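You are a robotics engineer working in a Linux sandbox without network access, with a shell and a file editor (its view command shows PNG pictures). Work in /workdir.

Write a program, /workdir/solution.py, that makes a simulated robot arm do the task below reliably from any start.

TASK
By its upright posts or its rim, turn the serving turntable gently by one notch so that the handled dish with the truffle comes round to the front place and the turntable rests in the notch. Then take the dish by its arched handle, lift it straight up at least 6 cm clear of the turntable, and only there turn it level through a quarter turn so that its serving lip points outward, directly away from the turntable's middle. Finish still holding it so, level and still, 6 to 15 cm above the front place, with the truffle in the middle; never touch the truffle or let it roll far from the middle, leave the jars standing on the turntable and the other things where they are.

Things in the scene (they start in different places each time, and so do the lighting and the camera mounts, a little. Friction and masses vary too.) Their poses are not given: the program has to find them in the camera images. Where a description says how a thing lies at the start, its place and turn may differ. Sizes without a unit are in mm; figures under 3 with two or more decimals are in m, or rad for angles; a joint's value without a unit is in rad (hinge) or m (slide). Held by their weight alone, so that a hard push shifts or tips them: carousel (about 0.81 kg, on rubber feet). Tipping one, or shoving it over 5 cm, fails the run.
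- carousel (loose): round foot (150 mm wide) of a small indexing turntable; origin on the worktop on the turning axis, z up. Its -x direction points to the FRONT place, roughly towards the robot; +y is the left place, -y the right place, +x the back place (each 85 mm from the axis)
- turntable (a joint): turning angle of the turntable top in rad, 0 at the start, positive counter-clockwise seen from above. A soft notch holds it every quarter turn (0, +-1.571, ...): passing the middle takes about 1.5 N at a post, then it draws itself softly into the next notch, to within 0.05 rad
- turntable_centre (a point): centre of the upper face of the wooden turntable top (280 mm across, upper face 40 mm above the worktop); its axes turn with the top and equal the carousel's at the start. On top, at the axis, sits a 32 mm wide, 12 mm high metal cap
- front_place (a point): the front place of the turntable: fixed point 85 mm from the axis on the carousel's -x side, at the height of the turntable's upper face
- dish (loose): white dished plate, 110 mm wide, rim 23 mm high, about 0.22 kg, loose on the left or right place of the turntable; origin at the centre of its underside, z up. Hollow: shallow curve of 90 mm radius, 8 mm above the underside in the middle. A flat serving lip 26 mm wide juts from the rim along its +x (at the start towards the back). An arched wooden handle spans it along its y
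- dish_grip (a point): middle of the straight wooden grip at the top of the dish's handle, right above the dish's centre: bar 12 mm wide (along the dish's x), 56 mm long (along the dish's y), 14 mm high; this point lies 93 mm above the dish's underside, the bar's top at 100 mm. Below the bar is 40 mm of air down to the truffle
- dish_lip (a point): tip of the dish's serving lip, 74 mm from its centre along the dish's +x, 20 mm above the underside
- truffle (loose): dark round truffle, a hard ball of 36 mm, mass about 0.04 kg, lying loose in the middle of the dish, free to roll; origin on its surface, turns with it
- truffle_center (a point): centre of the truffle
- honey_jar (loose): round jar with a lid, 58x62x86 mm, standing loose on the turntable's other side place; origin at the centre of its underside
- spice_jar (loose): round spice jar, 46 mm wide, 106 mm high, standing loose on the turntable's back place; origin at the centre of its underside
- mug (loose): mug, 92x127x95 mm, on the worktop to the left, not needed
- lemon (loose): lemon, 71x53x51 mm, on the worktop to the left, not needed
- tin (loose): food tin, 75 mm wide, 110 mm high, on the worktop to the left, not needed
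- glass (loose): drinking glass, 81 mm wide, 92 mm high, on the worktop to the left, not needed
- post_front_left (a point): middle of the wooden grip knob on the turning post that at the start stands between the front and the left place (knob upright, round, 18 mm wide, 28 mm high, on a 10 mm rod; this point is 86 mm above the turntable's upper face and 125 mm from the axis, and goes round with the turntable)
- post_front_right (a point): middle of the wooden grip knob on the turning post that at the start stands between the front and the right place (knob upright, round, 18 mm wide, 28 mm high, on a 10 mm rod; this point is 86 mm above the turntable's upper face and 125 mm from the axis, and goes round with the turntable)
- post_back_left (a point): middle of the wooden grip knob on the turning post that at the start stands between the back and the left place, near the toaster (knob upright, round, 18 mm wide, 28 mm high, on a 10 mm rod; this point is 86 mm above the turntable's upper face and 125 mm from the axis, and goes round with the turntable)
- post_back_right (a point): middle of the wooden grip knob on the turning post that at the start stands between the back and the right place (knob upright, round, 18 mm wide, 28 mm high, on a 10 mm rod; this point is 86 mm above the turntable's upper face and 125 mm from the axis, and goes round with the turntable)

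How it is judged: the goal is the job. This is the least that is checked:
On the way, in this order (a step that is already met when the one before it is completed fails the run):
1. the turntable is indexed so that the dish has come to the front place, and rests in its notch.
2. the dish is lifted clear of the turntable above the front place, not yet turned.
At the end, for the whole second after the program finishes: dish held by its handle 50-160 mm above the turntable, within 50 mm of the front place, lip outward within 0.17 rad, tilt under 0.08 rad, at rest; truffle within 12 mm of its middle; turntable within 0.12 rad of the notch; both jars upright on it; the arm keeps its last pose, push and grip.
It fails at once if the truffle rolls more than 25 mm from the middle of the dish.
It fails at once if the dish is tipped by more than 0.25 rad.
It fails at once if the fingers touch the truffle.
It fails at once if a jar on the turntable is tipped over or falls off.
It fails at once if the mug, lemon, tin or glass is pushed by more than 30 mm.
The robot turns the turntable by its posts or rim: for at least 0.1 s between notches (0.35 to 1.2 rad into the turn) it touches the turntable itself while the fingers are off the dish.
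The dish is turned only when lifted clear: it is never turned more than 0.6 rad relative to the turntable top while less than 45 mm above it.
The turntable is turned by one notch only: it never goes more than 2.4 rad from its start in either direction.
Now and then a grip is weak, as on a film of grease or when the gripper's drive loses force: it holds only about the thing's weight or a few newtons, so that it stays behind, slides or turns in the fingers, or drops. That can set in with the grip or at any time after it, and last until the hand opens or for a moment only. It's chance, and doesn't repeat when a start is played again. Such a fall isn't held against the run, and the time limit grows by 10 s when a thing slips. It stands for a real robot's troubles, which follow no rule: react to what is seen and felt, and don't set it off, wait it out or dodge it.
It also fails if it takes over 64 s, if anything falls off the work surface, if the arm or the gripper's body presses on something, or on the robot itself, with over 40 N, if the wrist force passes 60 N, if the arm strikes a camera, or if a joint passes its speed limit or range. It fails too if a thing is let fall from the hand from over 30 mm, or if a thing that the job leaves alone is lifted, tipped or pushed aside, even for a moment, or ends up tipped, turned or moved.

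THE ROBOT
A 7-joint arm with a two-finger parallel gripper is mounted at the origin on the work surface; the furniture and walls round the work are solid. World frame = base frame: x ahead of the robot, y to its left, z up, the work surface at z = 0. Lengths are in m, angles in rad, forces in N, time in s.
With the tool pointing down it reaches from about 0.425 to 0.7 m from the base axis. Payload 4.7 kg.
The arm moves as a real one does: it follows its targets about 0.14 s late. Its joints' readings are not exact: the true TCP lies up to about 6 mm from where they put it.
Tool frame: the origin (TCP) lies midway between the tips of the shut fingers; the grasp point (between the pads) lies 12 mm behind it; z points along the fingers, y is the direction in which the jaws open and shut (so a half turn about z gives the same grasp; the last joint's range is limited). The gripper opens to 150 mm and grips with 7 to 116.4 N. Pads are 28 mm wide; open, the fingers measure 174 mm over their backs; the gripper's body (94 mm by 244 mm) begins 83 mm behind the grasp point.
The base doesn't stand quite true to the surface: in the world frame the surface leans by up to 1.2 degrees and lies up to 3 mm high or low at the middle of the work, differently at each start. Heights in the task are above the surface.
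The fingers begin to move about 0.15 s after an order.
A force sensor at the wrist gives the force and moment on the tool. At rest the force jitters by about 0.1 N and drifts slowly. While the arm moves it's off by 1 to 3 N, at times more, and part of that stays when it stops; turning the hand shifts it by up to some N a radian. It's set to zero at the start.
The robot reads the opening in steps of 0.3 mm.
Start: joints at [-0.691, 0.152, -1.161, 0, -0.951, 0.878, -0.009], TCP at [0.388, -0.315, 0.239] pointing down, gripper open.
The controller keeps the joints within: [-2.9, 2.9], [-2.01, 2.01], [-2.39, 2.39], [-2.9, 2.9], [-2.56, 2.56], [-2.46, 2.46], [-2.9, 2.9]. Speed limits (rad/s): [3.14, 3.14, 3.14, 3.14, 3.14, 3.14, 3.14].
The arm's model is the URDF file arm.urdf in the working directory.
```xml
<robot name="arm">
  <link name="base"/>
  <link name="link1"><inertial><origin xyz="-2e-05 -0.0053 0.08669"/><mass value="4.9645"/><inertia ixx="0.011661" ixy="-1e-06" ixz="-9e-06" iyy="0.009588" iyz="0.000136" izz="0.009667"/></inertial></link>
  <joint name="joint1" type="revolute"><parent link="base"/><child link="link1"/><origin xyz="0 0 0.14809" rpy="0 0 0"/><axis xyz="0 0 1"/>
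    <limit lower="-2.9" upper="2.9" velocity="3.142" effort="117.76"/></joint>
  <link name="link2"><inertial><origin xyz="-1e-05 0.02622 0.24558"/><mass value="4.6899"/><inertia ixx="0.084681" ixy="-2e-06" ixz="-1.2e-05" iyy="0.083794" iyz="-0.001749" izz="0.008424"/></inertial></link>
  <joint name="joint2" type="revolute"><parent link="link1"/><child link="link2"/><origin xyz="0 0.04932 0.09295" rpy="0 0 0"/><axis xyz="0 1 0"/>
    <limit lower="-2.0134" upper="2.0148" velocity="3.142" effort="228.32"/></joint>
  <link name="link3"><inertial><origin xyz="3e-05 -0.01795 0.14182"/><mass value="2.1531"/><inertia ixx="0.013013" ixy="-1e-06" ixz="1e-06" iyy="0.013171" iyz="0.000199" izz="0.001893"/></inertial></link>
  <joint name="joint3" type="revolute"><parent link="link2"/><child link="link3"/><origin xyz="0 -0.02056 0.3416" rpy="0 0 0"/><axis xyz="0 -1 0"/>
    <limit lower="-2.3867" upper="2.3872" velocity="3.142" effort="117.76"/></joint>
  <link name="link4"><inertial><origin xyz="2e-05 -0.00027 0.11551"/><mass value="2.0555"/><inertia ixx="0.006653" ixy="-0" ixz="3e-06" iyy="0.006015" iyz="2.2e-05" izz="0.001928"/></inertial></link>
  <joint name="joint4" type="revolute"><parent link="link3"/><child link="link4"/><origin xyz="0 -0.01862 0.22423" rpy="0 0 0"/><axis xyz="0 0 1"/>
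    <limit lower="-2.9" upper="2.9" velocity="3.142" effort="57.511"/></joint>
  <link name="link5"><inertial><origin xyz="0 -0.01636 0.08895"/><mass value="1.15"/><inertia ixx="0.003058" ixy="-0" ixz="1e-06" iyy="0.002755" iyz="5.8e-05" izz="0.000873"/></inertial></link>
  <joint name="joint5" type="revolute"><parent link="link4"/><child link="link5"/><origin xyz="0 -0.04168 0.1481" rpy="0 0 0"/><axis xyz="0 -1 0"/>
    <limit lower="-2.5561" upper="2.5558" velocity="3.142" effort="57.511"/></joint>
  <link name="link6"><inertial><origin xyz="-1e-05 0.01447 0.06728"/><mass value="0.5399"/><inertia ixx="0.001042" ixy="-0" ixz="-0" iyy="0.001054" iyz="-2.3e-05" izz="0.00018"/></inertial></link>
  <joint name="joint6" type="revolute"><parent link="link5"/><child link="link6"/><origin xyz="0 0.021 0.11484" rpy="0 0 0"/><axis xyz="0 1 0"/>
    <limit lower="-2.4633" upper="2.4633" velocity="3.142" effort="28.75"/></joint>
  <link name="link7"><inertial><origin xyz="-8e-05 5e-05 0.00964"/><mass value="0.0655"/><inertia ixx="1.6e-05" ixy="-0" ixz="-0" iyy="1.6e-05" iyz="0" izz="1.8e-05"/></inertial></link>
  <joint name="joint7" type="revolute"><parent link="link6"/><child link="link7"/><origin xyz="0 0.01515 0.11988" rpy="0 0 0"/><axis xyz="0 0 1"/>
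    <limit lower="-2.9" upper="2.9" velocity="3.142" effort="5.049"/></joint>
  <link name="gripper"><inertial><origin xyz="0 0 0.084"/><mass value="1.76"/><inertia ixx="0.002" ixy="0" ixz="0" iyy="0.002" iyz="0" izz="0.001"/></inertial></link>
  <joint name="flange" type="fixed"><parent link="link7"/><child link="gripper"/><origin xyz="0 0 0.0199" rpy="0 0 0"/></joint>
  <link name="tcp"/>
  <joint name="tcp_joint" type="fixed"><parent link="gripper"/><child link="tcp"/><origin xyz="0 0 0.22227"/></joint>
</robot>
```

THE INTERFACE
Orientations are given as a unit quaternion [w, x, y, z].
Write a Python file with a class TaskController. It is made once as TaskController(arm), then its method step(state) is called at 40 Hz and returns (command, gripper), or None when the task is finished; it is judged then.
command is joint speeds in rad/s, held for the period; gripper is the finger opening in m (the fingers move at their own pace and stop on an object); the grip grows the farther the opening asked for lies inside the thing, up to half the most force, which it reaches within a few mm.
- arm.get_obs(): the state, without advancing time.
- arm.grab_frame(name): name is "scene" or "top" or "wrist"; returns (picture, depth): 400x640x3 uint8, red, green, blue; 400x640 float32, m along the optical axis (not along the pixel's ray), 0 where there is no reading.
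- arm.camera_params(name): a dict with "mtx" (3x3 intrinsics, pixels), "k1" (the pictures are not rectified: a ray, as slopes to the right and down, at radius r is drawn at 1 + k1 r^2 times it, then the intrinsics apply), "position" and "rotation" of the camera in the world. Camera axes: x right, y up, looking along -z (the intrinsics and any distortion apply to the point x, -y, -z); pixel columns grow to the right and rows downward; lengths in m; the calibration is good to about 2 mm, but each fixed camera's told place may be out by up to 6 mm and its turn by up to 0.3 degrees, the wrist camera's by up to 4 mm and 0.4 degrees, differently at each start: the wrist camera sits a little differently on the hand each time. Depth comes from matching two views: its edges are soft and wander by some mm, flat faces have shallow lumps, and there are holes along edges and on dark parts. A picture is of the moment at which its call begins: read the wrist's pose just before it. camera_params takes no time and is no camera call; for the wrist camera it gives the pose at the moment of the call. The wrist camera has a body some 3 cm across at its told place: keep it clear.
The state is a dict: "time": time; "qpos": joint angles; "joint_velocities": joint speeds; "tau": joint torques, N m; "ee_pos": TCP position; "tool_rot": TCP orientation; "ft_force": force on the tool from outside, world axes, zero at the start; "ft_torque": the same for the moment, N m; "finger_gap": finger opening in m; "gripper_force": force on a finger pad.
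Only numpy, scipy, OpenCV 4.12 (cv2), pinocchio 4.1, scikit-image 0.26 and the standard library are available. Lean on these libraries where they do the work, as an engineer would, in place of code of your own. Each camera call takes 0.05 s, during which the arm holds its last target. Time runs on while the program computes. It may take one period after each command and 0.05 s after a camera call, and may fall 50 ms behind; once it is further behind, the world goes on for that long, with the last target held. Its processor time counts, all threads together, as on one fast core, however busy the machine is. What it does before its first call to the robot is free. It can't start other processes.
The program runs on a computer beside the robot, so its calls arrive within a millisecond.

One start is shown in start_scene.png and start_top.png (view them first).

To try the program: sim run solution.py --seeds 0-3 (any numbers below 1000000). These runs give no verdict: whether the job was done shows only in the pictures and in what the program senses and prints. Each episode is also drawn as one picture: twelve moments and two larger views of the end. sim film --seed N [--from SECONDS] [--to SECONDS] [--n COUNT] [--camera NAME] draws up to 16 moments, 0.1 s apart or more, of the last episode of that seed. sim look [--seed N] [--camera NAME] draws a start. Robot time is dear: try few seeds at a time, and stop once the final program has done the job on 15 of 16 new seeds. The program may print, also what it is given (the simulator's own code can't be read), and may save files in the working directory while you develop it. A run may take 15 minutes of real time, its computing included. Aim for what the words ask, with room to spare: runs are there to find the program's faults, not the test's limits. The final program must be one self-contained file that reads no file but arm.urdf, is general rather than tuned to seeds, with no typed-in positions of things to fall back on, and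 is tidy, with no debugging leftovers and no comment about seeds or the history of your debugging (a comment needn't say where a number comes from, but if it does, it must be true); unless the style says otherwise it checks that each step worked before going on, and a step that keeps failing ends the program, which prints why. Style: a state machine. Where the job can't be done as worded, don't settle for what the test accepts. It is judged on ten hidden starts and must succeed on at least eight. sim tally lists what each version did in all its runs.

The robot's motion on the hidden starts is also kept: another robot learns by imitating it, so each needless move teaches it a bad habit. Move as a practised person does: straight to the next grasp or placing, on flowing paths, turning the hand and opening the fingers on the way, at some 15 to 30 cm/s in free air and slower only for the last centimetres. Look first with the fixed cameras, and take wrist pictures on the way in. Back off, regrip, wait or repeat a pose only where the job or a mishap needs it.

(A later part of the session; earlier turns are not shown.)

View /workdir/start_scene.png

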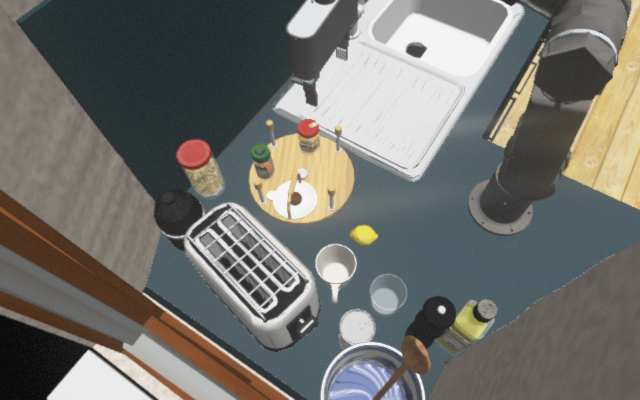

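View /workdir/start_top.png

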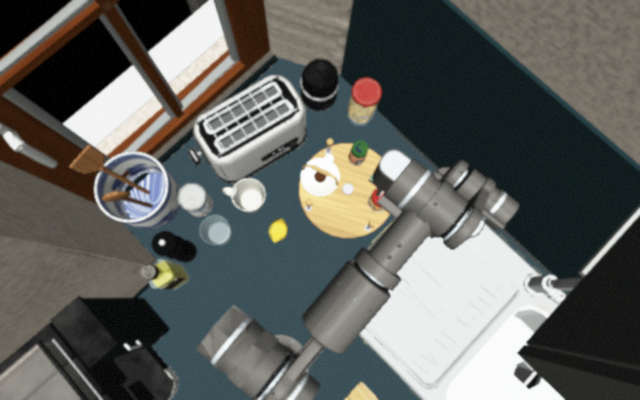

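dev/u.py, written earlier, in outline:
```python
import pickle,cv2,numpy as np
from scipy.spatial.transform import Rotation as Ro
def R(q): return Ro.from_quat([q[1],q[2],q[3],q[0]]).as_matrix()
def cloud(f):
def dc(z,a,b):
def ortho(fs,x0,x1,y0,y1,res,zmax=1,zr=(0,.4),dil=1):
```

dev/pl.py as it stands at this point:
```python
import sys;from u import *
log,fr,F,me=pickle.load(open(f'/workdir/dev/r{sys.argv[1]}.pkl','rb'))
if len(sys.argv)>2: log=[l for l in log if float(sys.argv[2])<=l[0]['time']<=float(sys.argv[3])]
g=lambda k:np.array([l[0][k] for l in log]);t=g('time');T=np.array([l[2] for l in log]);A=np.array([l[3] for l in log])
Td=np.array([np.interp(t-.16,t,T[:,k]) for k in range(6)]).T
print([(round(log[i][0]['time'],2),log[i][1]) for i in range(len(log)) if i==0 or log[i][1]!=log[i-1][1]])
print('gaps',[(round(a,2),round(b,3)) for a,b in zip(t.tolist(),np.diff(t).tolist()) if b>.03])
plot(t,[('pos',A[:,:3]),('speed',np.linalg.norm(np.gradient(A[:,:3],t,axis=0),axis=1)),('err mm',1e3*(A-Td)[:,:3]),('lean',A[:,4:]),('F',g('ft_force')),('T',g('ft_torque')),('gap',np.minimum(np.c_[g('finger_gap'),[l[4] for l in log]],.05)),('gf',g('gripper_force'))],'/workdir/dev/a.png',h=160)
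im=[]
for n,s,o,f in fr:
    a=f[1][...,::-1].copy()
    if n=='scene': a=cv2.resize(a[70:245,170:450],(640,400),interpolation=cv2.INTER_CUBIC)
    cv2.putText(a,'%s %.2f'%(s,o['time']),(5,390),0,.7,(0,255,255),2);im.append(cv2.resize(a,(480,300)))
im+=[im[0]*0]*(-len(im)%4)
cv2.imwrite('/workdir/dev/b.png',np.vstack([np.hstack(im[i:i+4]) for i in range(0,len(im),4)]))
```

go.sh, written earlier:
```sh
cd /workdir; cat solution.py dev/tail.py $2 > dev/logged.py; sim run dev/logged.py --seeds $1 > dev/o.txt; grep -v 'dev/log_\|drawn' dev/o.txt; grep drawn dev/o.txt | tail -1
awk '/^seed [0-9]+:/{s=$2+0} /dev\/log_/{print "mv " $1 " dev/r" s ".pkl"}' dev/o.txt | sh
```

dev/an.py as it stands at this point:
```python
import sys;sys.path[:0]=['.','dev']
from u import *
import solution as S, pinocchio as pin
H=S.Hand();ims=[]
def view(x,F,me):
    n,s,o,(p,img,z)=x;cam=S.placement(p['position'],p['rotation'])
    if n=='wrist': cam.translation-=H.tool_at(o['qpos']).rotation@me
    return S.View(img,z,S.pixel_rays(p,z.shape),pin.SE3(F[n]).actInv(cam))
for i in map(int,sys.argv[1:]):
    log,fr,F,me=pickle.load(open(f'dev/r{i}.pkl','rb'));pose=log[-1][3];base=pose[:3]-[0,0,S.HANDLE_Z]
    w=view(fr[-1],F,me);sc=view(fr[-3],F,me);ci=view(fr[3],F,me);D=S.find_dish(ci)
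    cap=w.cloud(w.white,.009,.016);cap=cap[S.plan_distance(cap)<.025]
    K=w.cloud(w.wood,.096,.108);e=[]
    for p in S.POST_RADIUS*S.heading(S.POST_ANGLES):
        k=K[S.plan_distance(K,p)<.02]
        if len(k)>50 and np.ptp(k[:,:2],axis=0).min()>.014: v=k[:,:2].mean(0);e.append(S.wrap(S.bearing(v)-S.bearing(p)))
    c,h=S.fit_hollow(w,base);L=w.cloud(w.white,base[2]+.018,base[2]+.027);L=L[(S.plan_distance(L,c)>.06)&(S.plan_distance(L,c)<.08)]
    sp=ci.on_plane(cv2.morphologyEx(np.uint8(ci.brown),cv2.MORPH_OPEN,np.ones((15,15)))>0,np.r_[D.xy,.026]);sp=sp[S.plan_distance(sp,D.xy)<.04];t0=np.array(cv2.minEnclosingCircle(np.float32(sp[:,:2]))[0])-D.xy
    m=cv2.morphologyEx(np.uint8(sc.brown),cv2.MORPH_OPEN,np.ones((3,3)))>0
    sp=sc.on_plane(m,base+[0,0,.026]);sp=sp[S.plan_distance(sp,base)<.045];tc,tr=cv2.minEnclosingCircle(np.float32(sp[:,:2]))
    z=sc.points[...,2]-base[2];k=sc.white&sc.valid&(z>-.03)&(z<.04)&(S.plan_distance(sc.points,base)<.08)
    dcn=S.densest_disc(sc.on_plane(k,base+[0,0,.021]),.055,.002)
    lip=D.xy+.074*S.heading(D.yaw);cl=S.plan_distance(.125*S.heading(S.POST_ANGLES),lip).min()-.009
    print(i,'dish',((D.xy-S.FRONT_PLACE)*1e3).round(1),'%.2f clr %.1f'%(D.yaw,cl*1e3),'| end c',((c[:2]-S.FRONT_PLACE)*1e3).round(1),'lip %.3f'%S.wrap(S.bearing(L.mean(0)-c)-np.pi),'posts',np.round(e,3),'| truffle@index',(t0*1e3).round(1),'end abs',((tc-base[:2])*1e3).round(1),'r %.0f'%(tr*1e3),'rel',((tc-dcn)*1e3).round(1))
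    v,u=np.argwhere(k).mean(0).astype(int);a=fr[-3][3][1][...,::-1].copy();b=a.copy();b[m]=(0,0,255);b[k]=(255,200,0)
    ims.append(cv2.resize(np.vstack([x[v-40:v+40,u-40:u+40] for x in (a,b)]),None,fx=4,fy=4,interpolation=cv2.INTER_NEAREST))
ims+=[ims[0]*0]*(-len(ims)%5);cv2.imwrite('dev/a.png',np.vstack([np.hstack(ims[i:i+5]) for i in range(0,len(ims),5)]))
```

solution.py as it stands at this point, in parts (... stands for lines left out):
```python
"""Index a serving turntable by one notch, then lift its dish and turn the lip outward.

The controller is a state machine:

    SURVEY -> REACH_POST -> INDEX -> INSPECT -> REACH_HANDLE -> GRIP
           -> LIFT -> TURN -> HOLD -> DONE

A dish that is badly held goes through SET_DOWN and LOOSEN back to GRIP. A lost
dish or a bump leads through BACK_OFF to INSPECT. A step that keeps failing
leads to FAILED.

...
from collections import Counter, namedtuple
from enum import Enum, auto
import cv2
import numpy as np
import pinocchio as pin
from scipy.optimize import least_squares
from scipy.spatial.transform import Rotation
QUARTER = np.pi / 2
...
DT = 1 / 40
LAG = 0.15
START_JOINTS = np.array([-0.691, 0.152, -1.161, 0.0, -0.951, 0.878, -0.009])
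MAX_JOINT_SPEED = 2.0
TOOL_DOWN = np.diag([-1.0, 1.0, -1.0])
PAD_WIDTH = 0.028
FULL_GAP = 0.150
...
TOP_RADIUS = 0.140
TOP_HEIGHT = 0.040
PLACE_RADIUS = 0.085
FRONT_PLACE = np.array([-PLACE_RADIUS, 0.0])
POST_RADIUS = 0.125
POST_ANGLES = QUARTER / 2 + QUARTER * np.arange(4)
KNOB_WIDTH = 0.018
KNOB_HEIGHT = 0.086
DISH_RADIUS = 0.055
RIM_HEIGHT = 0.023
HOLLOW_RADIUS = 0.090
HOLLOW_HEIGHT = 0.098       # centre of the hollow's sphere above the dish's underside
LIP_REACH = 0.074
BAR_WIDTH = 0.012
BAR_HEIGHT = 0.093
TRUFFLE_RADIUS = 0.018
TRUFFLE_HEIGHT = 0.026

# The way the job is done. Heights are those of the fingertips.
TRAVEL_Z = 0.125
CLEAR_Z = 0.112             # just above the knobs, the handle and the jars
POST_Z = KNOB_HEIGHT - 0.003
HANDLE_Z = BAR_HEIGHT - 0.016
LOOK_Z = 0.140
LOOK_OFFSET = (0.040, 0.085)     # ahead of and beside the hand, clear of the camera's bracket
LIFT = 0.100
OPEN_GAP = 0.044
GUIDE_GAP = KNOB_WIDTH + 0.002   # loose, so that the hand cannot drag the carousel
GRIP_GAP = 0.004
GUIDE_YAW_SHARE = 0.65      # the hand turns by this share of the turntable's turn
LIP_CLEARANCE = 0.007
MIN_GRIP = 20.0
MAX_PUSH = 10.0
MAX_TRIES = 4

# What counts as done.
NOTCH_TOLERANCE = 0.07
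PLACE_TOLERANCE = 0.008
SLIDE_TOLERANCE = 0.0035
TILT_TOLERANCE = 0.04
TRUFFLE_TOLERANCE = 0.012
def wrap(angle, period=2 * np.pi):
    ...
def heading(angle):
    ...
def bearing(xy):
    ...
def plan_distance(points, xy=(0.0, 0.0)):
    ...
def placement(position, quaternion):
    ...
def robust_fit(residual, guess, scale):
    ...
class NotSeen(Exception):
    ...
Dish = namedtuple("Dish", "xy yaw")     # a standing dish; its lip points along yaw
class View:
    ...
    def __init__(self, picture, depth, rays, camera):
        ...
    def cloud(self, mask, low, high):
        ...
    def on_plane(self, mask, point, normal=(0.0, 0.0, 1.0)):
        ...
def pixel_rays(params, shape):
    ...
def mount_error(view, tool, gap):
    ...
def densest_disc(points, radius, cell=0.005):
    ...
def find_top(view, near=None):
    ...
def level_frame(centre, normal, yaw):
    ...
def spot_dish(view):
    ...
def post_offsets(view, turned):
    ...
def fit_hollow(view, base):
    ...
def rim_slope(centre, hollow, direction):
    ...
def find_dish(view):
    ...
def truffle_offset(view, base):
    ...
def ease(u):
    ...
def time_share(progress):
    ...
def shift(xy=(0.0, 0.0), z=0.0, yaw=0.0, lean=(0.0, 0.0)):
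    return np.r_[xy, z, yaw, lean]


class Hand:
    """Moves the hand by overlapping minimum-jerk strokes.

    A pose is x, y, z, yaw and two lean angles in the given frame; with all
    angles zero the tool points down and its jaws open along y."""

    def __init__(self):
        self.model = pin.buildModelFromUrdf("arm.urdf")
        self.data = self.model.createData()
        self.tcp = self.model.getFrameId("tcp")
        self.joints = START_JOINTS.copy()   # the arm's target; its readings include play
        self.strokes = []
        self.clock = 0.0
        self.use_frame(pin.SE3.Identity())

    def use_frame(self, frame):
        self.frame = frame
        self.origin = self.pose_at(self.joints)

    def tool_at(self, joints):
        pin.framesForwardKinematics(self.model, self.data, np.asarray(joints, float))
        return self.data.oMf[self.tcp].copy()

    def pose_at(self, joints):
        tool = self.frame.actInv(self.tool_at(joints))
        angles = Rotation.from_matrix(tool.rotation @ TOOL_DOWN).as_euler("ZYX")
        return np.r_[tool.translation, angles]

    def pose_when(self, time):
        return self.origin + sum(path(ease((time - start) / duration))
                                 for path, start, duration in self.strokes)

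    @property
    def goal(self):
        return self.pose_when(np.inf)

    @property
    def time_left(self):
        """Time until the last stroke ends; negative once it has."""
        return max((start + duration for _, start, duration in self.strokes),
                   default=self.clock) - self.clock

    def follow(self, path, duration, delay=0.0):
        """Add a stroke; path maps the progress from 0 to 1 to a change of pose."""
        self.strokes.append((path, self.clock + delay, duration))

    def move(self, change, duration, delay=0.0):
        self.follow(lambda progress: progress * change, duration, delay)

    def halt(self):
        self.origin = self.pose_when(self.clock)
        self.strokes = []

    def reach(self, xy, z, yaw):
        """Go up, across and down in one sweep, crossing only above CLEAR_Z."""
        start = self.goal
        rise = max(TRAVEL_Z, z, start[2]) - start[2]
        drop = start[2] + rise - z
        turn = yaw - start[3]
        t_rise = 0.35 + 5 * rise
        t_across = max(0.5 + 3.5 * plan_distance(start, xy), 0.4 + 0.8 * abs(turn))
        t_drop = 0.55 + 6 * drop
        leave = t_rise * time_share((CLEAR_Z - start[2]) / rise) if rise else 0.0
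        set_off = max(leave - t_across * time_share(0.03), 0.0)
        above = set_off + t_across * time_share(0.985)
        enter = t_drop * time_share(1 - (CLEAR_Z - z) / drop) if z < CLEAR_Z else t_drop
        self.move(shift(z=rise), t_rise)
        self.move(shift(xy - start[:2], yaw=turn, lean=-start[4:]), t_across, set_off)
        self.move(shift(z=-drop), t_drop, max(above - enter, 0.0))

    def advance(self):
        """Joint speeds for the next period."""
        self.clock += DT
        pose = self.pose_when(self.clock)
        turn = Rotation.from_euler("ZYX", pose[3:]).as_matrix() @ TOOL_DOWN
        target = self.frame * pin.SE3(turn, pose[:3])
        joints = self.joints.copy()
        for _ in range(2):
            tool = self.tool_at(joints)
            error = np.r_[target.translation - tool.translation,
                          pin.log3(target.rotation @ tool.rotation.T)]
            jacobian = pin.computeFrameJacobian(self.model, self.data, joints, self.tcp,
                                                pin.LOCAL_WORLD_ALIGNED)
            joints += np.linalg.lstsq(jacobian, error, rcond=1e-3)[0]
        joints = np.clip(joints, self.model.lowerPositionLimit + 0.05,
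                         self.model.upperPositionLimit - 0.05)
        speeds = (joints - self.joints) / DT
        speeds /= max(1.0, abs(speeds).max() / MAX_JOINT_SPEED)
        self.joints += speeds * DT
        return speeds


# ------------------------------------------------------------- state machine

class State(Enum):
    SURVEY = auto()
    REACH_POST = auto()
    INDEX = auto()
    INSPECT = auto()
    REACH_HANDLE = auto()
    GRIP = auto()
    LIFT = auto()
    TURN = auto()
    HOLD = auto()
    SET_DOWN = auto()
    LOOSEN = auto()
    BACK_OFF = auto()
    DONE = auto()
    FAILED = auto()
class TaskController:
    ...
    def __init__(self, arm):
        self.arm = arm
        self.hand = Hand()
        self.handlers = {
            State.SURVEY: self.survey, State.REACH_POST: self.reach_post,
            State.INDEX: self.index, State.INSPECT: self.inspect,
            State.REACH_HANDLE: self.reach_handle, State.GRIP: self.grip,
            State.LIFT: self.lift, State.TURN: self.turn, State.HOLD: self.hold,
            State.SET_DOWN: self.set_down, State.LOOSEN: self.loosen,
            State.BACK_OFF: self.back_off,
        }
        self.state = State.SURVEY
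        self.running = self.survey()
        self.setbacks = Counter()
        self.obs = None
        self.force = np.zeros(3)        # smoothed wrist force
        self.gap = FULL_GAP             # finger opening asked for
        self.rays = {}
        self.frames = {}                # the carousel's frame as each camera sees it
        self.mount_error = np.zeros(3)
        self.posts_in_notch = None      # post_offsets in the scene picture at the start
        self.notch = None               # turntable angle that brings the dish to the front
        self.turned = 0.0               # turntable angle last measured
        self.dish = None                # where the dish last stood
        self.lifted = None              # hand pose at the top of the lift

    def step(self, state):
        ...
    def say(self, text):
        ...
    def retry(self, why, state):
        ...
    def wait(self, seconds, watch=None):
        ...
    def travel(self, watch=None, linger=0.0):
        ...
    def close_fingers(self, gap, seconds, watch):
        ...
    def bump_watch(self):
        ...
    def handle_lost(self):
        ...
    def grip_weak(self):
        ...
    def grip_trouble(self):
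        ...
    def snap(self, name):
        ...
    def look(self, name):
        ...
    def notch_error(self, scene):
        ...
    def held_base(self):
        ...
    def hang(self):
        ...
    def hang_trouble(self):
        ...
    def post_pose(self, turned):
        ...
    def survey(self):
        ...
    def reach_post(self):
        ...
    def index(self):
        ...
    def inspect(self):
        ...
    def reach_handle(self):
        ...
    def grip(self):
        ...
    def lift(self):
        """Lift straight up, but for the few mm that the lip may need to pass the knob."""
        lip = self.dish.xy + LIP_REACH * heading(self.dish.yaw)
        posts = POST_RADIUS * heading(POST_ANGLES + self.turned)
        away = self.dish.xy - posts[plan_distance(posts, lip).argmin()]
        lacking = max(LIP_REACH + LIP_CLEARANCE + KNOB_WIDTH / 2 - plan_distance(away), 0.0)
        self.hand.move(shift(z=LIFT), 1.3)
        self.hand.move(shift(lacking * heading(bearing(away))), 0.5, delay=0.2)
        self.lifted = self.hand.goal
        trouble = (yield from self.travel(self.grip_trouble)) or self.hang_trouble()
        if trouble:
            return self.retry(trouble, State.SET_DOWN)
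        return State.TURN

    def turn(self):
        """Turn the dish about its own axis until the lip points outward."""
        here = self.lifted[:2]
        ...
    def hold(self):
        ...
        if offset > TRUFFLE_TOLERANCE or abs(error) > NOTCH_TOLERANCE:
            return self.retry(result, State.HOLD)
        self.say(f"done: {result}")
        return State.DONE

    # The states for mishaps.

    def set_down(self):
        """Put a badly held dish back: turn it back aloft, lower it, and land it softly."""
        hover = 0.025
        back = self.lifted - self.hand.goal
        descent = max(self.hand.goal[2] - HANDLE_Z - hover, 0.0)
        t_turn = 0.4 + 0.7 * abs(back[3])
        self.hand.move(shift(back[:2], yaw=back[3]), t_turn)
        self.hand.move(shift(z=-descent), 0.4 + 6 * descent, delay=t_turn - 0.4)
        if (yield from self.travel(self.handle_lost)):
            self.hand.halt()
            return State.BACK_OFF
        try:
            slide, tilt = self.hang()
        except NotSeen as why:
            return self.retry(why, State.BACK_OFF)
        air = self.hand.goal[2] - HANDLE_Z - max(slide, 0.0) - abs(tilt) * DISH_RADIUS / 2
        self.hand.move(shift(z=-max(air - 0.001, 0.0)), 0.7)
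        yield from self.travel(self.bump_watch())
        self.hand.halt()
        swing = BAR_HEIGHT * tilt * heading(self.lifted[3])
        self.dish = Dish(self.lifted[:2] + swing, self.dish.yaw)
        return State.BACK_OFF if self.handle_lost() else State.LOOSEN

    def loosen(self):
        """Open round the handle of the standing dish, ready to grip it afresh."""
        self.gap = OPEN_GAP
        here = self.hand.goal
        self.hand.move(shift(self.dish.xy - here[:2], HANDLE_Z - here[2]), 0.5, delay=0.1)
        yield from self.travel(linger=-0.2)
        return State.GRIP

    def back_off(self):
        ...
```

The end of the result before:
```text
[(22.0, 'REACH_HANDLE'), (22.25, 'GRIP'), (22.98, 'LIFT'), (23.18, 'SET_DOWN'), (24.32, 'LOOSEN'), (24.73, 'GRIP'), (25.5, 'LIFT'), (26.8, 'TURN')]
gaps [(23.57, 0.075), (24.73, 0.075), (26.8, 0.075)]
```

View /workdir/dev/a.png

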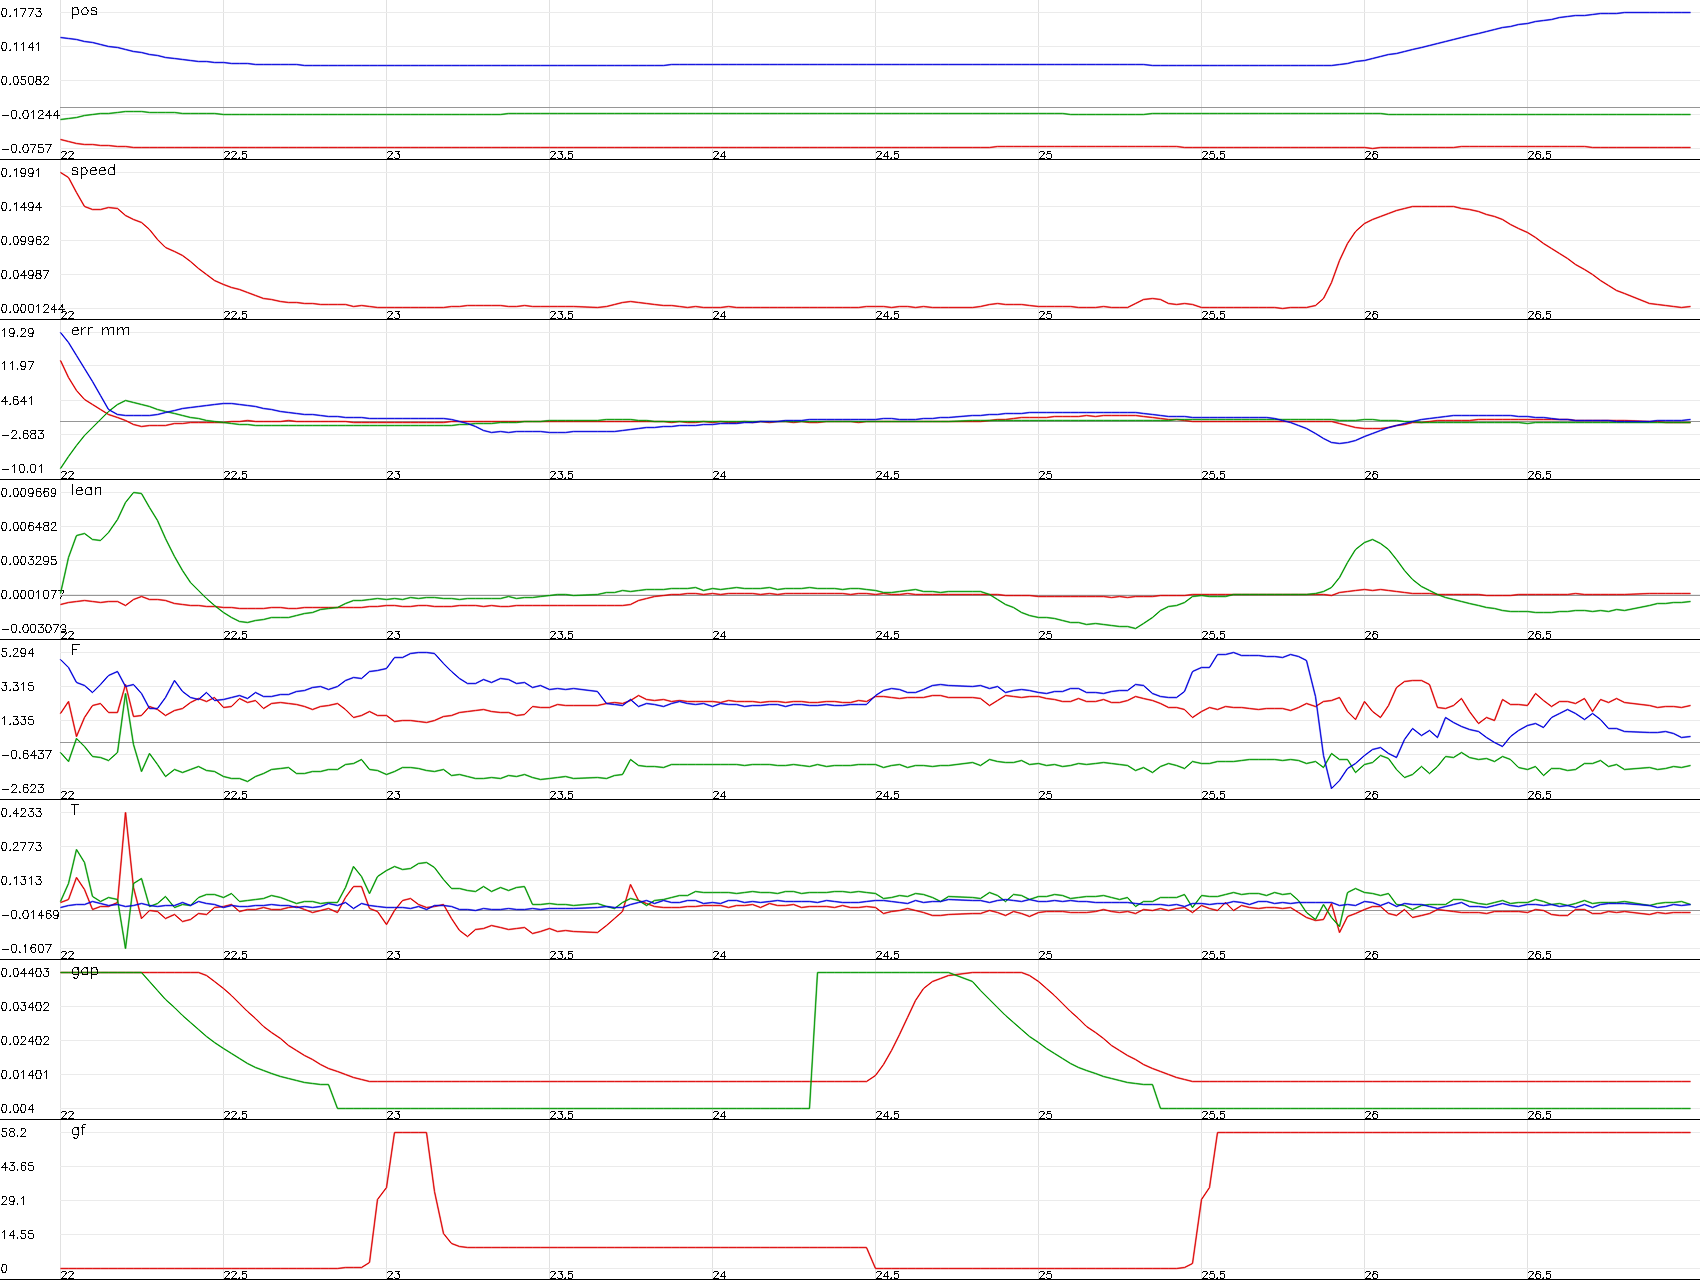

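```bash
cd /workdir; python - <<'E'
s=open('solution.py').read()
def rep(a,b):
    global s
    assert s.count(a)==1,a
    s=s.replace(a,b)
a=s.index("        away = self.dish.xy - posts[");b=s.index("        return State.TURN\n")
s=s[:a]+'''        self.hand.move(shift(z=LIFT), 1.3)
        for post in posts[plan_distance(posts, lip) < LIP_WIDTH + KNOB_WIDTH / 2]:
            away = self.dish.xy - post
            lacking = max(LIP_REACH + LIP_CLEARANCE + KNOB_WIDTH / 2 - plan_distance(away), 0.0)
            self.hand.move(shift(lacking * heading(bearing(away))), 0.5, delay=0.2)
        trouble = (yield from self.travel(self.grip_trouble)) or self.hang_trouble()
        self.hand.halt()
        self.lifted = self.hand.goal
        if trouble:
            return self.retry(trouble, State.SET_DOWN)
'''+s[b:]
rep("LIP_REACH = 0.074\n","LIP_REACH = 0.074\nLIP_WIDTH = 0.026\n")
rep("MIN_GRIP = 20.0","MIN_GRIP = 40.0")
rep("# hand pose at the top of the lift","# hand pose at which the lift ended")
a=s.index("    def set_down(self)");b=s.index("    def loosen(self)")
s=s[:a]+'''    def set_down(self):
        """Put a badly held dish back: turn it back aloft, lower it, and land it softly."""
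        height = self.hand.goal[2] - HANDLE_Z
        if height > HOVER:
            back = self.lifted - self.hand.goal
            t_turn = 0.4 + 0.7 * abs(back[3])
            self.hand.move(back, t_turn)
            self.hand.move(shift(z=HOVER - height), 0.4 + 6 * (height - HOVER), delay=t_turn - 0.4)
            yield from self.travel(self.handle_lost)
            self.hand.halt()
        if height > LIFT_OFF and not self.handle_lost():
            try:
                slide, tilt = self.hang()
            except NotSeen:
                slide, tilt = BAR_HEIGHT - HANDLE_Z, 0.0    # as low as it can hang
            air = self.hand.goal[2] - HANDLE_Z - max(slide, 0.0) - abs(tilt) * DISH_RADIUS / 2
            self.hand.move(shift(z=-max(air - 0.001, 0.0)), 0.7)
            yield from self.travel(self.bump_watch())
            self.hand.halt()
            swing = BAR_HEIGHT * tilt * heading(self.lifted[3])
            self.dish = Dish(self.lifted[:2] + swing, self.dish.yaw)
        return State.BACK_OFF if self.handle_lost() else State.LOOSEN

'''+s[b:]
rep("LIFT = 0.100\n","LIFT = 0.100\nHOVER = 0.025               # a dish being put back is looked at once more at this lift\nLIFT_OFF = 0.004            # below this lift it can simply be let go\n")
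rep("        self.arm = arm\n","        cv2.setNumThreads(1)\n        self.arm = arm\n")
rep("# The way the job is done. Heights are those of the fingertips.","# The way the job is done. The _Z heights are those of the fingertips.")
rep("t_across = max(0.5 + 3.5 *","t_across = max(0.55 + 3.8 *")
open('solution.py','w').write(s)
E
cat > dev/clr.py <<'E'
import sys;sys.path[:0]=['.','dev']
from u import *
import solution as S
for i in sys.argv[1:]:
    log=pickle.load(open(f'dev/r{i}.pkl','rb'))[0];o={}
    for st,nm,_,A,_ in log:
        if nm=='GRIP': break
        if nm not in('REACH_POST','REACH_HANDLE') or st['finger_gap']<.04: continue
        Rz=Ro.from_euler('z',A[3]).as_matrix()[:2,:2];g=st['finger_gap']/2
        obs=[('knob',p,.009) for p in .125*S.heading(S.POST_ANGLES)]+([('bar',np.array([-.085+x,0]),.006) for x in np.linspace(-.03,.03,7)] if nm=='REACH_HANDLE' else [])
        for k,p,r in obs:
            f,l=(p-A[:2])@Rz;d=np.hypot(max(abs(f)-.014,0),max(abs(abs(l)-g-.006)-.006,0))-r
            o[nm,k]=min(o.get((nm,k),1),np.hypot(max(d,0),max(A[2]-.1,0)))
    print(i,{k:round(1e3*float(v),1) for k,v in o.items()})
E
sh dev/go.sh 30-33; python dev/clr.py 30 31 32 33; python dev/an.py 30 31 32 33; python dev/pl.py 31
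```

View /workdir/dev/a.png

```bash
cd /workdir; sed -n 1,85p solution.py; sed -n '/^def ease/,/^class State/p' solution.py; awk 'length>100' solution.py
```

```text
seed 30: ran (11.85 s)
  peaks (forces smoothed over 0.04 s; joint_speed as a share of its limit): {'wrist_N': 4.33, 'joint_speed': 0.52}
  printed:
     0.05 s SURVEY: the dish is on the left place
     4.53 s INSPECT: the dish is at the front, the turntable -0.002 rad from its notch
     7.90 s LIFT: hang [ 0.0014 -0.0049]
    10.35 s HOLD: hang [ 0.0016 -0.0003]
    10.35 s HOLD: done: the dish is 100 mm up, the truffle 4 mm from its middle, the turntable -0.002 rad from its notch
seed 31: ran (11.4 s)
  peaks (forces smoothed over 0.04 s; joint_speed as a share of its limit): {'wrist_N': 4.63, 'joint_speed': 0.49}
  printed:
     0.05 s SURVEY: the dish is on the right place
     4.17 s INSPECT: the dish is at the front, the turntable +0.030 rad from its notch
     7.55 s LIFT: hang [-0.      0.0076]
     9.90 s HOLD: hang [0.0001 0.0022]
     9.90 s HOLD: done: the dish is 100 mm up, the truffle 3 mm from its middle, the turntable +0.017 rad from its notch
seed 32: ran (11.9 s)
  peaks (forces smoothed over 0.04 s; joint_speed as a share of its limit): {'wrist_N': 5.25, 'joint_speed': 0.5}
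  printed:
     0.05 s SURVEY: the dish is on the left place
     4.65 s INSPECT: the dish is at the front, the turntable -0.000 rad from its notch
     8.03 s LIFT: hang [ 0.0008 -0.0054]
    10.40 s HOLD: hang [ 0.0004 -0.0066]
    10.40 s HOLD: done: the dish is 101 mm up, the truffle 2 mm from its middle, the turntable +0.008 rad from its notch
seed 33: ran (11.42 s)
  peaks (forces smoothed over 0.04 s; joint_speed as a share of its limit): {'wrist_N': 4.67, 'joint_speed': 0.52}
  printed:
     0.05 s SURVEY: the dish is on the right place
     4.12 s INSPECT: the dish is at the front, the turntable +0.016 rad from its notch
     7.50 s LIFT: hang [ 0.0007 -0.003 ]
     9.93 s HOLD: hang [ 0.0008 -0.0026]
     9.93 s HOLD: done: the dish is 101 mm up, the truffle 4 mm from its middle, the turntable -0.001 rad from its notch
4 run
seed 33 drawn, picture: /workdir/pics/film_41_33.png
30 {('REACH_POST', 'knob'): 10.0, ('REACH_HANDLE', 'knob'): 11.5, ('REACH_HANDLE', 'bar'): 11.2}
31 {('REACH_POST', 'knob'): 10.8, ('REACH_HANDLE', 'knob'): 11.7, ('REACH_HANDLE', 'bar'): 11.8}
32 {('REACH_POST', 'knob'): 10.6, ('REACH_HANDLE', 'knob'): 11.9, ('REACH_HANDLE', 'bar'): 12.3}
33 {('REACH_POST', 'knob'): 10.5, ('REACH_HANDLE', 'knob'): 11.9, ('REACH_HANDLE', 'bar'): 13.0}
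30 dish [-2.5  0.8] 1.47 clr 7.1 | end c [-4. -2.] lip 0.020 posts [0.018] | truffle@index [-0.3  0.2] end abs [ 0.2 -3.3] r 19 rel [-0.2 -2.3]
31 dish [-1.4 -2.3] -1.64 clr 3.7 | end c [ 1.1 -3.1] lip 0.014 posts [-0.005 -0.002] | truffle@index [-0.5 -2.1] end abs [ -2.6 -10.4] r 14 rel [ 0.2 -4.1]
32 dish [-2.4  0.1] 1.60 clr 5.4 | end c [-6.6 -2. ] lip 0.021 posts [0.018] | truffle@index [-0.4  1.1] end abs [ 1.7 -5.2] r 19 rel [-0.2 -3. ]
33 dish [-1.   2.9] -1.57 clr 8.5 | end c [1. 1.] lip -0.026 posts [-0.013 -0.021] | truffle@index [-0.2 -1.3] end abs [ 2.1 -8.5] r 18 rel [ 3.5 -3.7]
[(0.0, 'REACH_POST'), (1.45, 'INDEX'), (3.88, 'INSPECT'), (4.12, 'REACH_HANDLE'), (5.47, 'GRIP'), (6.25, 'LIFT'), (7.55, 'TURN'), (9.55, 'HOLD'), (9.85, 'DONE')]
gaps [(0.0, 0.125), (4.12, 0.125), (7.55, 0.075)]
```

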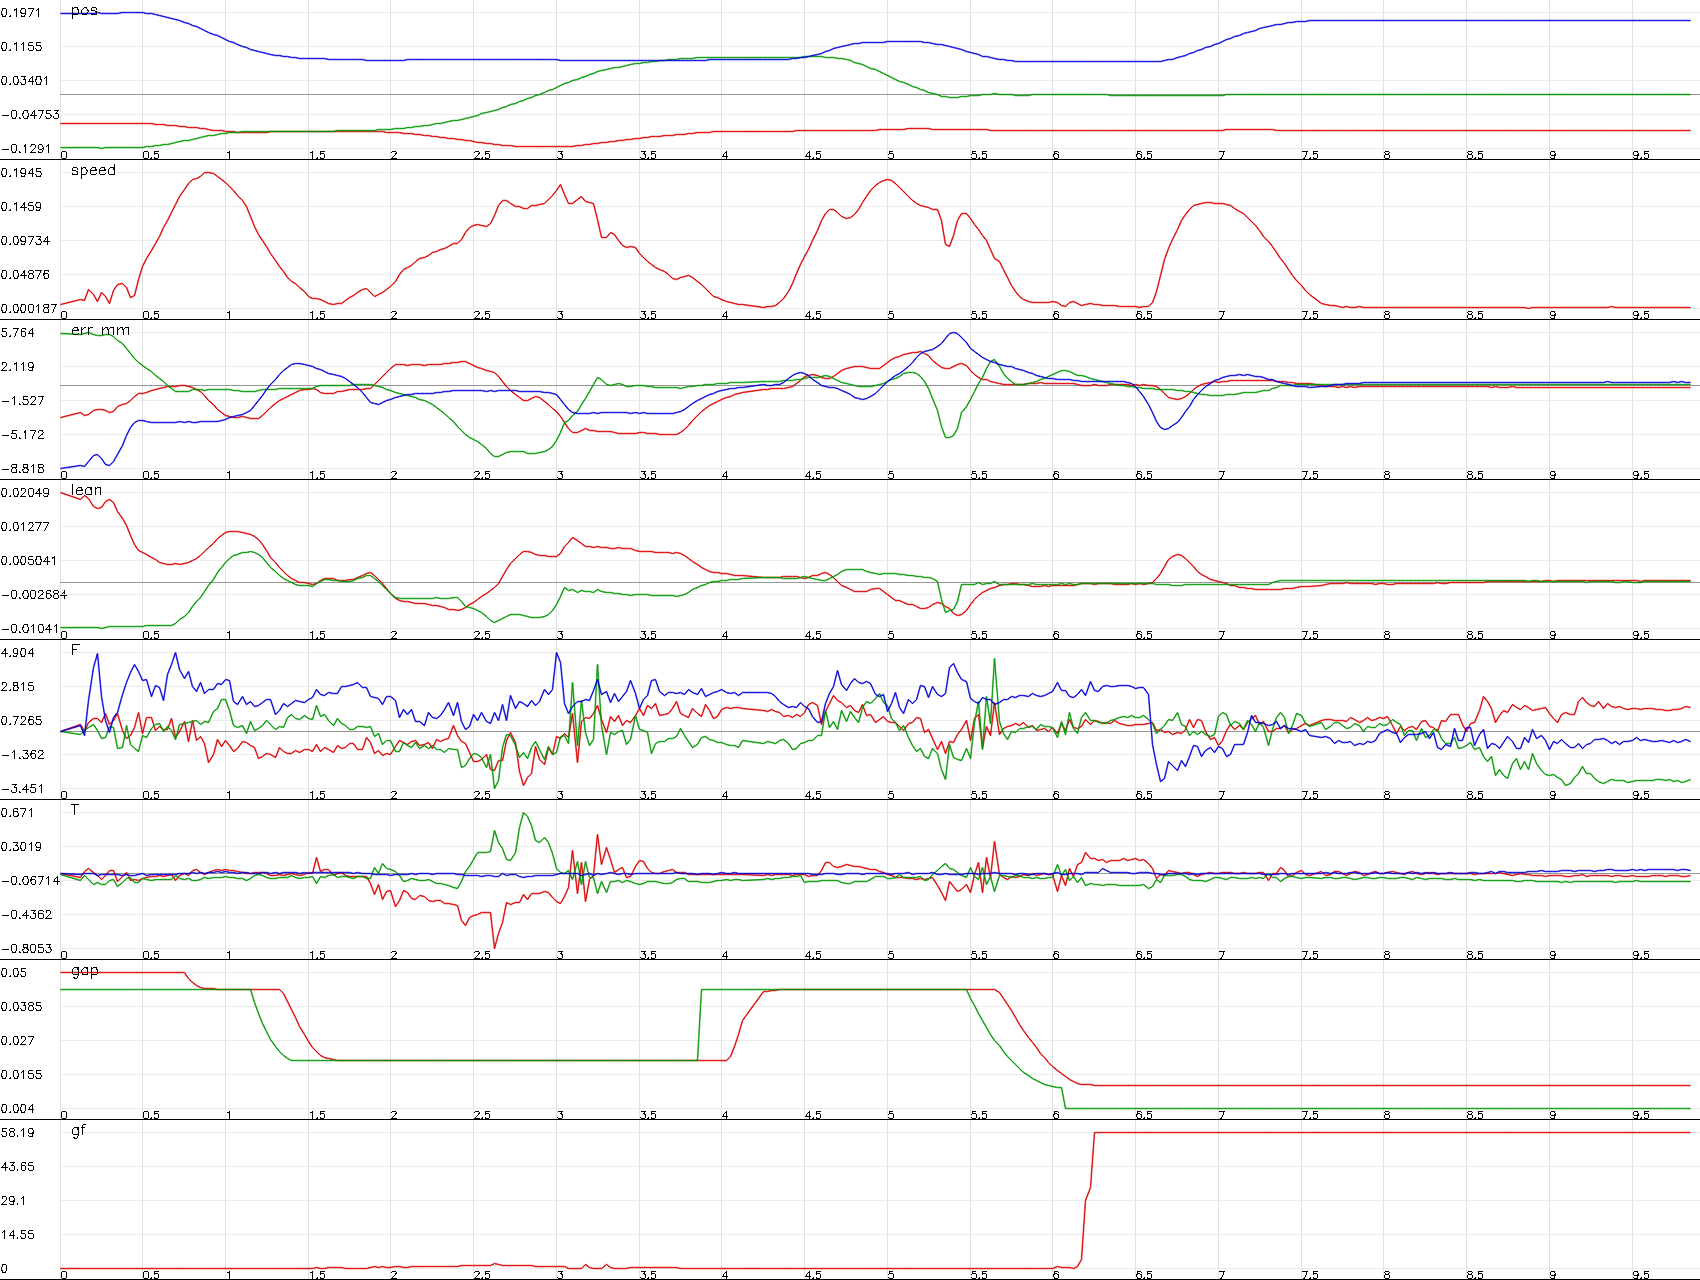

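```text
"""Index a serving turntable by one notch, then lift its dish and turn the lip outward.

The controller is a state machine:

    SURVEY -> REACH_POST -> INDEX -> INSPECT -> REACH_HANDLE -> GRIP
           -> LIFT -> TURN -> HOLD -> DONE

A dish that is badly held goes through SET_DOWN and LOOSEN back to GRIP. A lost
dish or a bump leads through BACK_OFF to INSPECT. A step that keeps failing
leads to FAILED.

After the survey everything is expressed in the carousel's frame: origin at the
centre of the turntable's upper face, z up, -x towards the front place.
"""
from collections import Counter, namedtuple
from enum import Enum, auto

import cv2
import numpy as np
import pinocchio as pin
from scipy.optimize import least_squares
from scipy.spatial.transform import Rotation

QUARTER = np.pi / 2

# The robot.
DT = 1 / 40
LAG = 0.15
START_JOINTS = np.array([-0.691, 0.152, -1.161, 0.0, -0.951, 0.878, -0.009])
MAX_JOINT_SPEED = 2.0
TOOL_DOWN = np.diag([-1.0, 1.0, -1.0])
PAD_WIDTH = 0.028
FULL_GAP = 0.150

# The things.
TOP_RADIUS = 0.140
TOP_HEIGHT = 0.040
PLACE_RADIUS = 0.085
FRONT_PLACE = np.array([-PLACE_RADIUS, 0.0])
POST_RADIUS = 0.125
POST_ANGLES = QUARTER / 2 + QUARTER * np.arange(4)
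KNOB_WIDTH = 0.018
KNOB_HEIGHT = 0.086
DISH_RADIUS = 0.055
RIM_HEIGHT = 0.023
HOLLOW_RADIUS = 0.090
HOLLOW_HEIGHT = 0.098       # centre of the hollow's sphere above the dish's underside
LIP_REACH = 0.074
LIP_WIDTH = 0.026
BAR_WIDTH = 0.012
BAR_HEIGHT = 0.093
TRUFFLE_RADIUS = 0.018
TRUFFLE_HEIGHT = 0.026

# The way the job is done. The _Z heights are those of the fingertips.
TRAVEL_Z = 0.125
CLEAR_Z = 0.112             # just above the knobs, the handle and the jars
POST_Z = KNOB_HEIGHT - 0.003
HANDLE_Z = BAR_HEIGHT - 0.016
LOOK_Z = 0.140
LOOK_OFFSET = (0.040, 0.085)     # ahead of and beside the hand, clear of the camera's bracket
LIFT = 0.100
HOVER = 0.025               # a dish being put back is looked at once more at this lift
LIFT_OFF = 0.004            # below this lift it can simply be let go
OPEN_GAP = 0.044
GUIDE_GAP = KNOB_WIDTH + 0.002   # loose, so that the hand cannot drag the carousel
GRIP_GAP = 0.004
GUIDE_YAW_SHARE = 0.65      # the hand turns by this share of the turntable's turn
LIP_CLEARANCE = 0.007
MIN_GRIP = 40.0
MAX_PUSH = 10.0
MAX_TRIES = 4

# What counts as done.
NOTCH_TOLERANCE = 0.07
PLACE_TOLERANCE = 0.008
SLIDE_TOLERANCE = 0.0035
TILT_TOLERANCE = 0.04
TRUFFLE_TOLERANCE = 0.012


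def wrap(angle, period=2 * np.pi):
    return (angle + period / 2) % period - period / 2


def ease(u):
    """Minimum-jerk progress at the share u of a stroke's time."""
    u = np.clip(u, 0.0, 1.0)
    return u ** 3 * (10 - 15 * u + 6 * u * u)


def time_share(progress):
    """The inverse of ease."""
    u = np.linspace(0, 1, 101)
    return np.interp(progress, ease(u), u)


def shift(xy=(0.0, 0.0), z=0.0, yaw=0.0, lean=(0.0, 0.0)):
    return np.r_[xy, z, yaw, lean]


class Hand:
    """Moves the hand by overlapping minimum-jerk strokes.

    A pose is x, y, z, yaw and two lean angles in the given frame; with all
    angles zero the tool points down and its jaws open along y."""

    def __init__(self):
        self.model = pin.buildModelFromUrdf("arm.urdf")
        self.data = self.model.createData()
        self.tcp = self.model.getFrameId("tcp")
        self.joints = START_JOINTS.copy()   # the arm's target; its readings include play
        self.strokes = []
        self.clock = 0.0
        self.use_frame(pin.SE3.Identity())

    def use_frame(self, frame):
        self.frame = frame
        self.origin = self.pose_at(self.joints)

    def tool_at(self, joints):
        pin.framesForwardKinematics(self.model, self.data, np.asarray(joints, float))
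        return self.data.oMf[self.tcp].copy()

    def pose_at(self, joints):
        tool = self.frame.actInv(self.tool_at(joints))
        angles = Rotation.from_matrix(tool.rotation @ TOOL_DOWN).as_euler("ZYX")
        return np.r_[tool.translation, angles]

    def pose_when(self, time):
        return self.origin + sum(path(ease((time - start) / duration))
                                 for path, start, duration in self.strokes)

    @property
    def goal(self):
        return self.pose_when(np.inf)

    @property
    def time_left(self):
        """Time until the last stroke ends; negative once it has."""
        return max((start + duration for _, start, duration in self.strokes),
                   default=self.clock) - self.clock

    def follow(self, path, duration, delay=0.0):
        """Add a stroke; path maps the progress from 0 to 1 to a change of pose."""
        self.strokes.append((path, self.clock + delay, duration))

    def move(self, change, duration, delay=0.0):
        self.follow(lambda progress: progress * change, duration, delay)

    def halt(self):
        self.origin = self.pose_when(self.clock)
        self.strokes = []

    def reach(self, xy, z, yaw):
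        """Go up, across and down in one sweep, crossing only above CLEAR_Z."""
        start = self.goal
        rise = max(TRAVEL_Z, z, start[2]) - start[2]
        drop = start[2] + rise - z
        turn = yaw - start[3]
        t_rise = 0.35 + 5 * rise
        t_across = max(0.55 + 3.8 * plan_distance(start, xy), 0.4 + 0.8 * abs(turn))
        t_drop = 0.55 + 6 * drop
        leave = t_rise * time_share((CLEAR_Z - start[2]) / rise) if rise else 0.0
        set_off = max(leave - t_across * time_share(0.03), 0.0)
        above = set_off + t_across * time_share(0.985)
        enter = t_drop * time_share(1 - (CLEAR_Z - z) / drop) if z < CLEAR_Z else t_drop
        self.move(shift(z=rise), t_rise)
        self.move(shift(xy - start[:2], yaw=turn, lean=-start[4:]), t_across, set_off)
        self.move(shift(z=-drop), t_drop, max(above - enter, 0.0))

    def advance(self):
        """Joint speeds for the next period."""
        self.clock += DT
        pose = self.pose_when(self.clock)
        turn = Rotation.from_euler("ZYX", pose[3:]).as_matrix() @ TOOL_DOWN
        target = self.frame * pin.SE3(turn, pose[:3])
        joints = self.joints.copy()
        for _ in range(2):
            tool = self.tool_at(joints)
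            error = np.r_[target.translation - tool.translation,
                          pin.log3(target.rotation @ tool.rotation.T)]
            jacobian = pin.computeFrameJacobian(self.model, self.data, joints, self.tcp,
                                                pin.LOCAL_WORLD_ALIGNED)
            joints += np.linalg.lstsq(jacobian, error, rcond=1e-3)[0]
        joints = np.clip(joints, self.model.lowerPositionLimit + 0.05,
                         self.model.upperPositionLimit - 0.05)
        speeds = (joints - self.joints) / DT
        speeds /= max(1.0, abs(speeds).max() / MAX_JOINT_SPEED)
        self.joints += speeds * DT
        return speeds


# ------------------------------------------------------------- state machine

class State(Enum):
```

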